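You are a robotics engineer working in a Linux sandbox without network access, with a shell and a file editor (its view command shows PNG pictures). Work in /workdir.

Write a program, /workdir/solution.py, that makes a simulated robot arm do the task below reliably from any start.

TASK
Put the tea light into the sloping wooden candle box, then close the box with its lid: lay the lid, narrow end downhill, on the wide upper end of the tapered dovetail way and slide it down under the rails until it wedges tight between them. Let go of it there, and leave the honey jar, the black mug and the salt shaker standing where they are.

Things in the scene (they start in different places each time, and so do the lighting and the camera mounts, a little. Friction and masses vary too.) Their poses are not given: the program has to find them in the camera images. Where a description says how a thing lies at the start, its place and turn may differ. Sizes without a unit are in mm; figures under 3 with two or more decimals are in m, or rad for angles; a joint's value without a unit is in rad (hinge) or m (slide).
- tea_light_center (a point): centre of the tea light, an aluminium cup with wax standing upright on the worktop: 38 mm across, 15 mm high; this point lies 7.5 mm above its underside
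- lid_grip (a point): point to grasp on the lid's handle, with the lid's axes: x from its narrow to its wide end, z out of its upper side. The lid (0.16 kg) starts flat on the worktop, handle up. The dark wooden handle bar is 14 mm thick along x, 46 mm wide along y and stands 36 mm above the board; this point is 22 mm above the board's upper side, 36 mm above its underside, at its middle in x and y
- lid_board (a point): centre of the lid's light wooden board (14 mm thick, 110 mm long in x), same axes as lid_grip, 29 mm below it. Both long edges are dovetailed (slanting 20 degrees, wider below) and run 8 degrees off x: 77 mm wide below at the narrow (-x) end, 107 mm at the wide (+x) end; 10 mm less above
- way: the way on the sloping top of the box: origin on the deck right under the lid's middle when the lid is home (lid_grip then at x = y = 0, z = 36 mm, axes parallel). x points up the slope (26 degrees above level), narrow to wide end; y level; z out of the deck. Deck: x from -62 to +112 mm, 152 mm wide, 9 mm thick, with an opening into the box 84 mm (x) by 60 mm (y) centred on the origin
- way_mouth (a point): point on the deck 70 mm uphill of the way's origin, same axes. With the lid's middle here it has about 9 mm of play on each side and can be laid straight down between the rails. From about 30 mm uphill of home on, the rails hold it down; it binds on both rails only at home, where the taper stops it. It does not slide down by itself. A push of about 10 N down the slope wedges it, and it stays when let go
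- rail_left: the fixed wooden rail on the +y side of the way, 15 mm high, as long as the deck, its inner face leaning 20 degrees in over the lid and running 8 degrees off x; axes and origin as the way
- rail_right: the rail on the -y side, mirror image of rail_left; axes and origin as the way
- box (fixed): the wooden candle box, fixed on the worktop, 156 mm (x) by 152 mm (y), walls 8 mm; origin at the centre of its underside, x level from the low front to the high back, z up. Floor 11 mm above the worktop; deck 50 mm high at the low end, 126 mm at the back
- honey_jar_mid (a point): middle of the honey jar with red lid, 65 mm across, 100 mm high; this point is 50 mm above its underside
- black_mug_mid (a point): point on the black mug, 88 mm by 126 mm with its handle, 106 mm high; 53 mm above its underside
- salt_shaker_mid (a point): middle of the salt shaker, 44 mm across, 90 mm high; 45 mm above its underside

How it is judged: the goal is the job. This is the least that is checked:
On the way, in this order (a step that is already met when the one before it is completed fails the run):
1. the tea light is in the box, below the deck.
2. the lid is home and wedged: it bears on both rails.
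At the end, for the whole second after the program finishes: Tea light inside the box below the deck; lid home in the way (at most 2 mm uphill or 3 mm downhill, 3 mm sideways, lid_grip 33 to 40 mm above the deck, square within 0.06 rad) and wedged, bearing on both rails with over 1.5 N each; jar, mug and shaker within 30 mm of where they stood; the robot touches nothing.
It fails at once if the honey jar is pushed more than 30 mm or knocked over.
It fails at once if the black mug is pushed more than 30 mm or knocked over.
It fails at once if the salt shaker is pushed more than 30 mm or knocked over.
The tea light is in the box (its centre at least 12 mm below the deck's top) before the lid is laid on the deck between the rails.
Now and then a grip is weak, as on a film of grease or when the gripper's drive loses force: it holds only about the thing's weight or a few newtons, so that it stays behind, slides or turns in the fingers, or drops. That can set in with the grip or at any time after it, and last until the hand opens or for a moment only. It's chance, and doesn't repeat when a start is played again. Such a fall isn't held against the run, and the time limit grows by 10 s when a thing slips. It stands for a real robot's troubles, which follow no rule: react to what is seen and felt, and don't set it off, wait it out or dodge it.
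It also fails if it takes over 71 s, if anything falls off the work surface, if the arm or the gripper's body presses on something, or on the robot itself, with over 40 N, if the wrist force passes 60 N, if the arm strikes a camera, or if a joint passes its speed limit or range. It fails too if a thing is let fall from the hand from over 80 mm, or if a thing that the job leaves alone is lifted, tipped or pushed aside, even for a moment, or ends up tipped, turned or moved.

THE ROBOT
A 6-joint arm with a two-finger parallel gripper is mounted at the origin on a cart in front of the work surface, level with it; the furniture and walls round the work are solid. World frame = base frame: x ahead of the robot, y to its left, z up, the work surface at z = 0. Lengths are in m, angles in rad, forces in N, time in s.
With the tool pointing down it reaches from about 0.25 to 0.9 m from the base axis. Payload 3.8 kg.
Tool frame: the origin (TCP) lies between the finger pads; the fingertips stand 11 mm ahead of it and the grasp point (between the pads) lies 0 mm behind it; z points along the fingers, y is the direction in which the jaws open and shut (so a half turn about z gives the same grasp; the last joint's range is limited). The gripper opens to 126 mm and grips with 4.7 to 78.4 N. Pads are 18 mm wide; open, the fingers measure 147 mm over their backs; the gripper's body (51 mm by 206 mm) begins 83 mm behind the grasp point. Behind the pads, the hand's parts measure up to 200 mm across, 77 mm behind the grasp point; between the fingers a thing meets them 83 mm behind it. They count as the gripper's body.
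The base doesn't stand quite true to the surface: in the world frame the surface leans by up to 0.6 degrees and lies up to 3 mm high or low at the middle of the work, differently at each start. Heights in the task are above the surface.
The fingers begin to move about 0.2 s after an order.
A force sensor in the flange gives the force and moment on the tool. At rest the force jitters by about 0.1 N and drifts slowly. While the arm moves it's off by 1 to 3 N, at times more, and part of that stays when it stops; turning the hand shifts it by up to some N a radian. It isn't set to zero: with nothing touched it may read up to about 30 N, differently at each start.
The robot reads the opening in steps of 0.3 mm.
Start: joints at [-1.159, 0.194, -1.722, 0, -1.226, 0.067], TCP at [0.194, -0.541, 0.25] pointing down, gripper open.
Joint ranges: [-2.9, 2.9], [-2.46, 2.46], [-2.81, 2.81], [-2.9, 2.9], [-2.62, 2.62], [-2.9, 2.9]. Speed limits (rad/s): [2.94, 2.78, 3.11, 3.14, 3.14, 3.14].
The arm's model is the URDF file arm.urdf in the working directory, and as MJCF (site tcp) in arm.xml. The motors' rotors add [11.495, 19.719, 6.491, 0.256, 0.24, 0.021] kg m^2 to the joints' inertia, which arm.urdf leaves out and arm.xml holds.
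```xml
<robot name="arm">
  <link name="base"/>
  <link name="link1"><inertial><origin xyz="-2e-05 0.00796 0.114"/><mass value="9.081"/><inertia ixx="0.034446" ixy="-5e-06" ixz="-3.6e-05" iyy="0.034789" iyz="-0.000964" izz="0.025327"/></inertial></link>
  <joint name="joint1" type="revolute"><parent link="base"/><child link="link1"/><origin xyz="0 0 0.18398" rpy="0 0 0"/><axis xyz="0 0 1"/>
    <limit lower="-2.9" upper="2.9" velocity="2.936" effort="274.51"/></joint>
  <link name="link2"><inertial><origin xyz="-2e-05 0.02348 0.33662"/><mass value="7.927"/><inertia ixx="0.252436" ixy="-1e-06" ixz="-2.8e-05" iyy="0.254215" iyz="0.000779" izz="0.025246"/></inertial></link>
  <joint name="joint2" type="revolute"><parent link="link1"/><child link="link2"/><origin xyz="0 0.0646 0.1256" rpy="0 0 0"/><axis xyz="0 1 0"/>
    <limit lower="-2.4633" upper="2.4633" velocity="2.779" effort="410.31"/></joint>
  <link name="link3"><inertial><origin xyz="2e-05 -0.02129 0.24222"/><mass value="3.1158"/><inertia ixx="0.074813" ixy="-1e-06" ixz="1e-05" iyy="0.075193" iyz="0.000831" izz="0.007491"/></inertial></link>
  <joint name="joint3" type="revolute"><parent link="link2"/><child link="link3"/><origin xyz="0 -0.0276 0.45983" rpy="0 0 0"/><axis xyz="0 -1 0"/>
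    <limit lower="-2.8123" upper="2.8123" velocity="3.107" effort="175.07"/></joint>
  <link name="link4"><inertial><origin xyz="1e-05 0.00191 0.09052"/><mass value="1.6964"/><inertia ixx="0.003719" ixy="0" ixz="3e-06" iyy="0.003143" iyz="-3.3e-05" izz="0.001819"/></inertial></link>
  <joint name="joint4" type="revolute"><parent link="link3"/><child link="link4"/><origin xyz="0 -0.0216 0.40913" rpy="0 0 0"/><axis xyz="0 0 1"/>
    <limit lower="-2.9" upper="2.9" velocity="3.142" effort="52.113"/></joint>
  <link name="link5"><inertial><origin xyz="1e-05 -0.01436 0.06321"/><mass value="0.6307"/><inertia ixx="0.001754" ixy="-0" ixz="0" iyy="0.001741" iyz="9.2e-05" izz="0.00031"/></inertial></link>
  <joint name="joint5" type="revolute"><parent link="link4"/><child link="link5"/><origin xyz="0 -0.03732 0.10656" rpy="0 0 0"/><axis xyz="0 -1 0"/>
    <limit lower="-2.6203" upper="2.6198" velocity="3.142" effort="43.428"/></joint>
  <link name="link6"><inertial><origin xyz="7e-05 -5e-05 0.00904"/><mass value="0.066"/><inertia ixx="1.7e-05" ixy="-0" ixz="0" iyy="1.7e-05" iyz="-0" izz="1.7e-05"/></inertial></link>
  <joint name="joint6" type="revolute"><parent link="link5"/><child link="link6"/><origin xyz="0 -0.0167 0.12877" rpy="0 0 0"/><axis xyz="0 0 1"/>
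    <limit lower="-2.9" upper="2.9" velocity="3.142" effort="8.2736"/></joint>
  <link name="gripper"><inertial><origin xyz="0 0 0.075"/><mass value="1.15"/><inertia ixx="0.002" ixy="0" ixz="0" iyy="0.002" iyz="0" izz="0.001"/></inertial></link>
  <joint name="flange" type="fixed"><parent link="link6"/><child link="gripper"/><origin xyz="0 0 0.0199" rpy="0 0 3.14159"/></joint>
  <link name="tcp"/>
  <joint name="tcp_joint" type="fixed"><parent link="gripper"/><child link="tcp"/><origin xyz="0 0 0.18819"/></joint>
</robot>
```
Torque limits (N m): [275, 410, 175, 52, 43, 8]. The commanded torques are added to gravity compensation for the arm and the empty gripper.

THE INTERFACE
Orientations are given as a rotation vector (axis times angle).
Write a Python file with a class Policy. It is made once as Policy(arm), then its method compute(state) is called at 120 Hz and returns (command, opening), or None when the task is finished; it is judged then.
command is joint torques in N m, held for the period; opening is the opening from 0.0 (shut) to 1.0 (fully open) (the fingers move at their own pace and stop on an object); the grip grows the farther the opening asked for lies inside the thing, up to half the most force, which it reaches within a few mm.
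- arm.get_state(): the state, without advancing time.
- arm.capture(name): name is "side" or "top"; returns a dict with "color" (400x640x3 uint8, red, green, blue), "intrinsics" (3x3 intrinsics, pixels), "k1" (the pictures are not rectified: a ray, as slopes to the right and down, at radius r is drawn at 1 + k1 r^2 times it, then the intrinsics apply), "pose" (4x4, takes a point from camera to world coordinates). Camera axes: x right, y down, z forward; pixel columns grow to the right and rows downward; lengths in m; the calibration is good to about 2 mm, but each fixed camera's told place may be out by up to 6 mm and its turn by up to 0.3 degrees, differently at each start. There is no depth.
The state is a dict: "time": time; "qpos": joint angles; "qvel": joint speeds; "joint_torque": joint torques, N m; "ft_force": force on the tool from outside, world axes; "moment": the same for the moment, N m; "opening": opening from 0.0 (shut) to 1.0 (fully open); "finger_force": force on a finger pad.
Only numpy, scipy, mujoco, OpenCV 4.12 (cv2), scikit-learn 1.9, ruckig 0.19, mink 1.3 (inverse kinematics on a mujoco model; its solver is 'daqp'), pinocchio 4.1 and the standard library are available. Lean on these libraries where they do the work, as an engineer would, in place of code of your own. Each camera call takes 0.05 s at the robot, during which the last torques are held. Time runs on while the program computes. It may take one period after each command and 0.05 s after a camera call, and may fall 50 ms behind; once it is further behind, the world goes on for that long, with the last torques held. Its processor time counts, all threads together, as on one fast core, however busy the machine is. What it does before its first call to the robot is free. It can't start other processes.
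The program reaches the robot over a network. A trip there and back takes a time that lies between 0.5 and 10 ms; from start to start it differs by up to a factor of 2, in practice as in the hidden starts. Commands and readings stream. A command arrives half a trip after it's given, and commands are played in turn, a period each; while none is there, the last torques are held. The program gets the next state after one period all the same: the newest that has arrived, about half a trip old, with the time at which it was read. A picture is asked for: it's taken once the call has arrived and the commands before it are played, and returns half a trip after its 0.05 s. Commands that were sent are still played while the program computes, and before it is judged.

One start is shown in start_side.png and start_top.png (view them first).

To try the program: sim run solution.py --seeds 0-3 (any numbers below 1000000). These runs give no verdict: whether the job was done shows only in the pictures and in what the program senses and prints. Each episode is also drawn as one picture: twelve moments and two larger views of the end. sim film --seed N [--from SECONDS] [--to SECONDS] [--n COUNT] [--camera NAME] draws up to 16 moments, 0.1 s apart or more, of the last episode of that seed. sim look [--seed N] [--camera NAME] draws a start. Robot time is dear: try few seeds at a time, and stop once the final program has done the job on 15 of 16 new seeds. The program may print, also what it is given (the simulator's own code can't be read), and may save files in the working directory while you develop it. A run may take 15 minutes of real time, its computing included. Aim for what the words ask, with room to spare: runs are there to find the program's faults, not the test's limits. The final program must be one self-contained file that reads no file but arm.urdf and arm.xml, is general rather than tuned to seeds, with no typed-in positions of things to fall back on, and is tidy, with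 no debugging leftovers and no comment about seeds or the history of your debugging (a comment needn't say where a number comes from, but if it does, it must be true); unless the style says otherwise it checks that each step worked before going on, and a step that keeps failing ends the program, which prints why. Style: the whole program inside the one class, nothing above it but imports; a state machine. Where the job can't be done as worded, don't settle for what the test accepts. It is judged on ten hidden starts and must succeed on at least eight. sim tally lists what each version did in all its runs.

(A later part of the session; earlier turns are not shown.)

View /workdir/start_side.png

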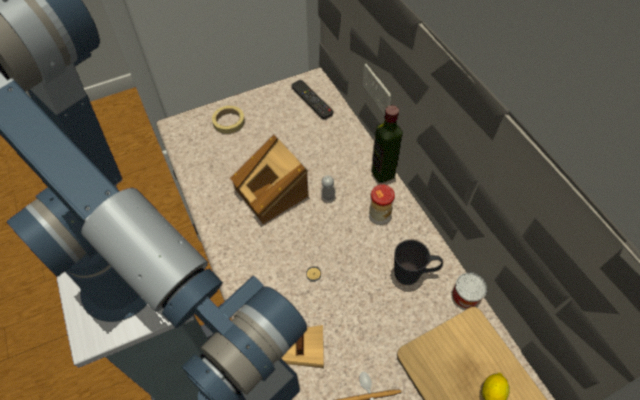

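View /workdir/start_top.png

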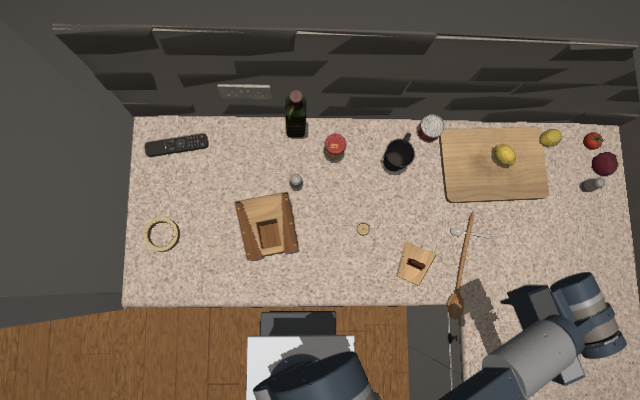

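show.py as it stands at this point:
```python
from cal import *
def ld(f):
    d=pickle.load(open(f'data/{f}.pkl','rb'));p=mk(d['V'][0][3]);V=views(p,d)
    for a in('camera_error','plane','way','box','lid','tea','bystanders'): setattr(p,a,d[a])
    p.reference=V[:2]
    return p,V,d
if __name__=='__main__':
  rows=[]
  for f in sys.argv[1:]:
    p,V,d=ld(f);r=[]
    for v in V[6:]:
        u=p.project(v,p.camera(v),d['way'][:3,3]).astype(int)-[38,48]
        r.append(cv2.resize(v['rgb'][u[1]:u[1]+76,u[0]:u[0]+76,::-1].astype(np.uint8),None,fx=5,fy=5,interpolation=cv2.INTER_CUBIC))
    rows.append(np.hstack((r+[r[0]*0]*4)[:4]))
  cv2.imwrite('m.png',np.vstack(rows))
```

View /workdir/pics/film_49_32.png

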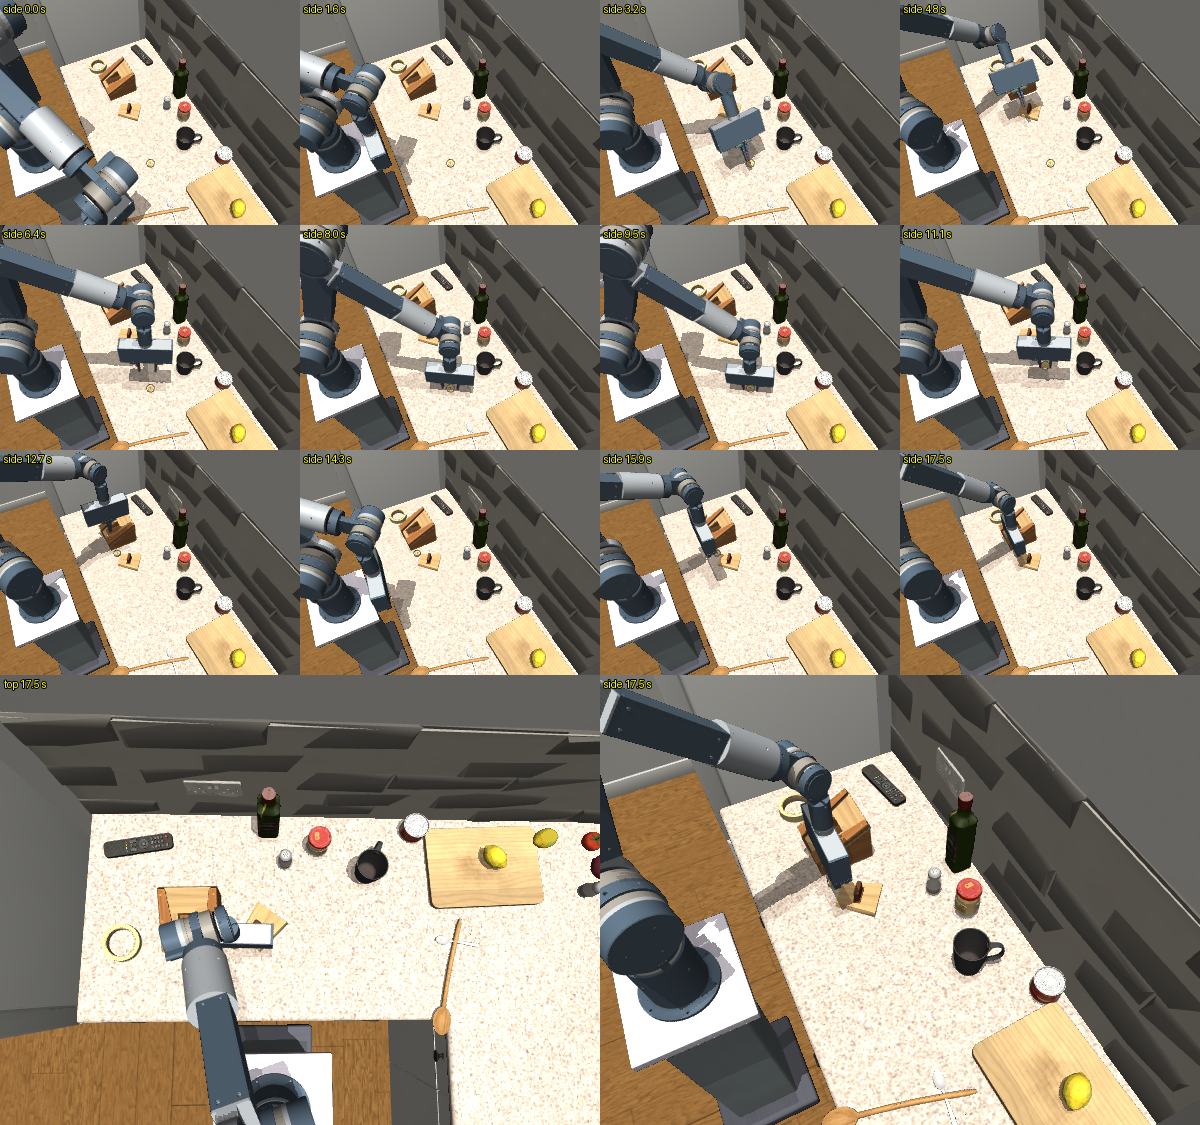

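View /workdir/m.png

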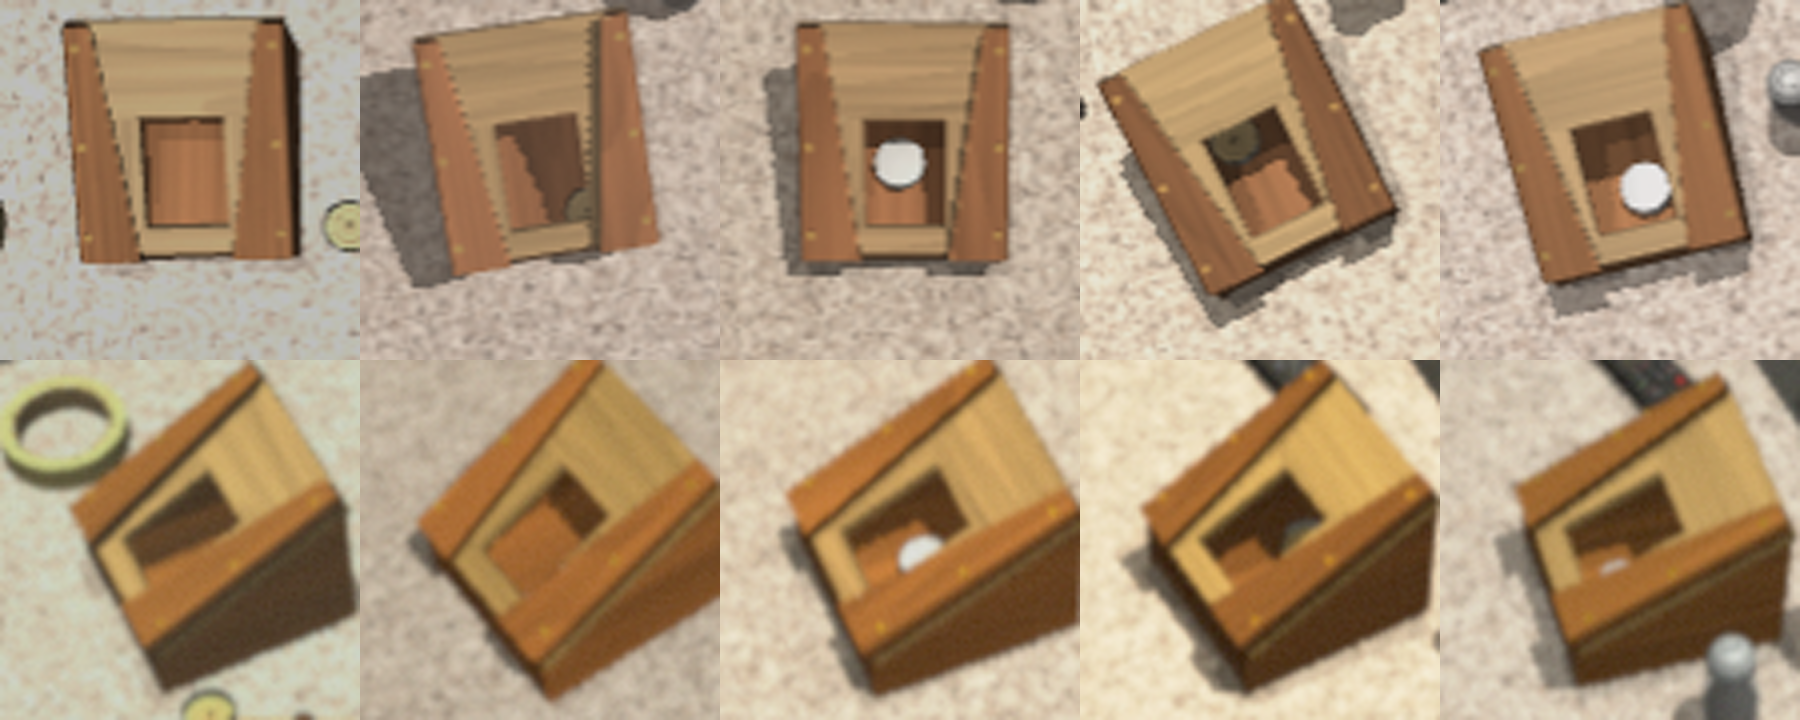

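```bash
cd /workdir; python - <<'E'
from show import *
p,V,d=ld('run32');p.reference=[p.without_tea(v) for v in V[:2]]
print(p.spot_tea(V[6]));pl,p.tea=p.find_moved_tea(V[6:8]);p.pose[5]=0
print(p.clearest_yaw(),p.tea[:3,3]*1e3,p.box[:3,3]*1e3,p.yaw_of(p.box),p.lid[:3,3]*1e3,p.yaw_of(p.lid))
im=ortho(d['V'][6][2],.012,.33,.63,-.08,.3,.0005)[...,::-1].copy();cv2.imwrite('m.png',im)
for f in('run24','run26','run27','run28','run29','run30','run31','run32'):
    p,V,d=ld(f);p.tea=None
    p.tea=p.on_worktop(*p.find_tea_on_worktop(V[:1]));p.reference=[p.without_tea(v) for v in V[:2]];op=p.peak
    def pk(s,pts):
        r=op(s,pts);r2=op(s*(np.linalg.norm(pts-r[1],axis=-1)>.06),pts);print(f,'%.3f second %.3f'%(r[0],r2[0]),r2[1]*1e3,p.tea[:2,3]*1e3);return r
    p.peak=pk;p.find_moved_tea(V[6:8])
E
```

View /workdir/m.png

```text
(np.float32(0.8185446), array([0.45, 0.11, 0.01]))
-0.02154285751278015 [453.   110.98  -0.21] [507.16 226.39   0.02] 0.027964990780745234 [494.77  37.64  -0.32] -0.6246401011682609
run24 0.222 second 0.026 [ 486.   -144.03   10.94] [ 507.08 -143.54]
run26 0.207 second 0.010 [480.01   8.99  10.67] [ 419.97 -337.24]
run27 0.442 second 0.040 [534.01  27.02  12.47] [ 608.24 -191.87]
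run28 0.415 second 0.034 [665.96 185.97  11.73] [540.37   0.07]
run29 0.219 second 0.012 [816.01   3.01  12.25] [ 505.24 -237.78]
run30 0.076 second 0.006 [ 317.98 -285.      9.77] [ 391.72 -324.49]
run31 0.166 second 0.023 [836.98  -6.02  11.62] [539.35 -42.26]
run32 0.227 second 0.019 [ 462.   -306.02   11.07] [ 464.58 -286.1 ]
```

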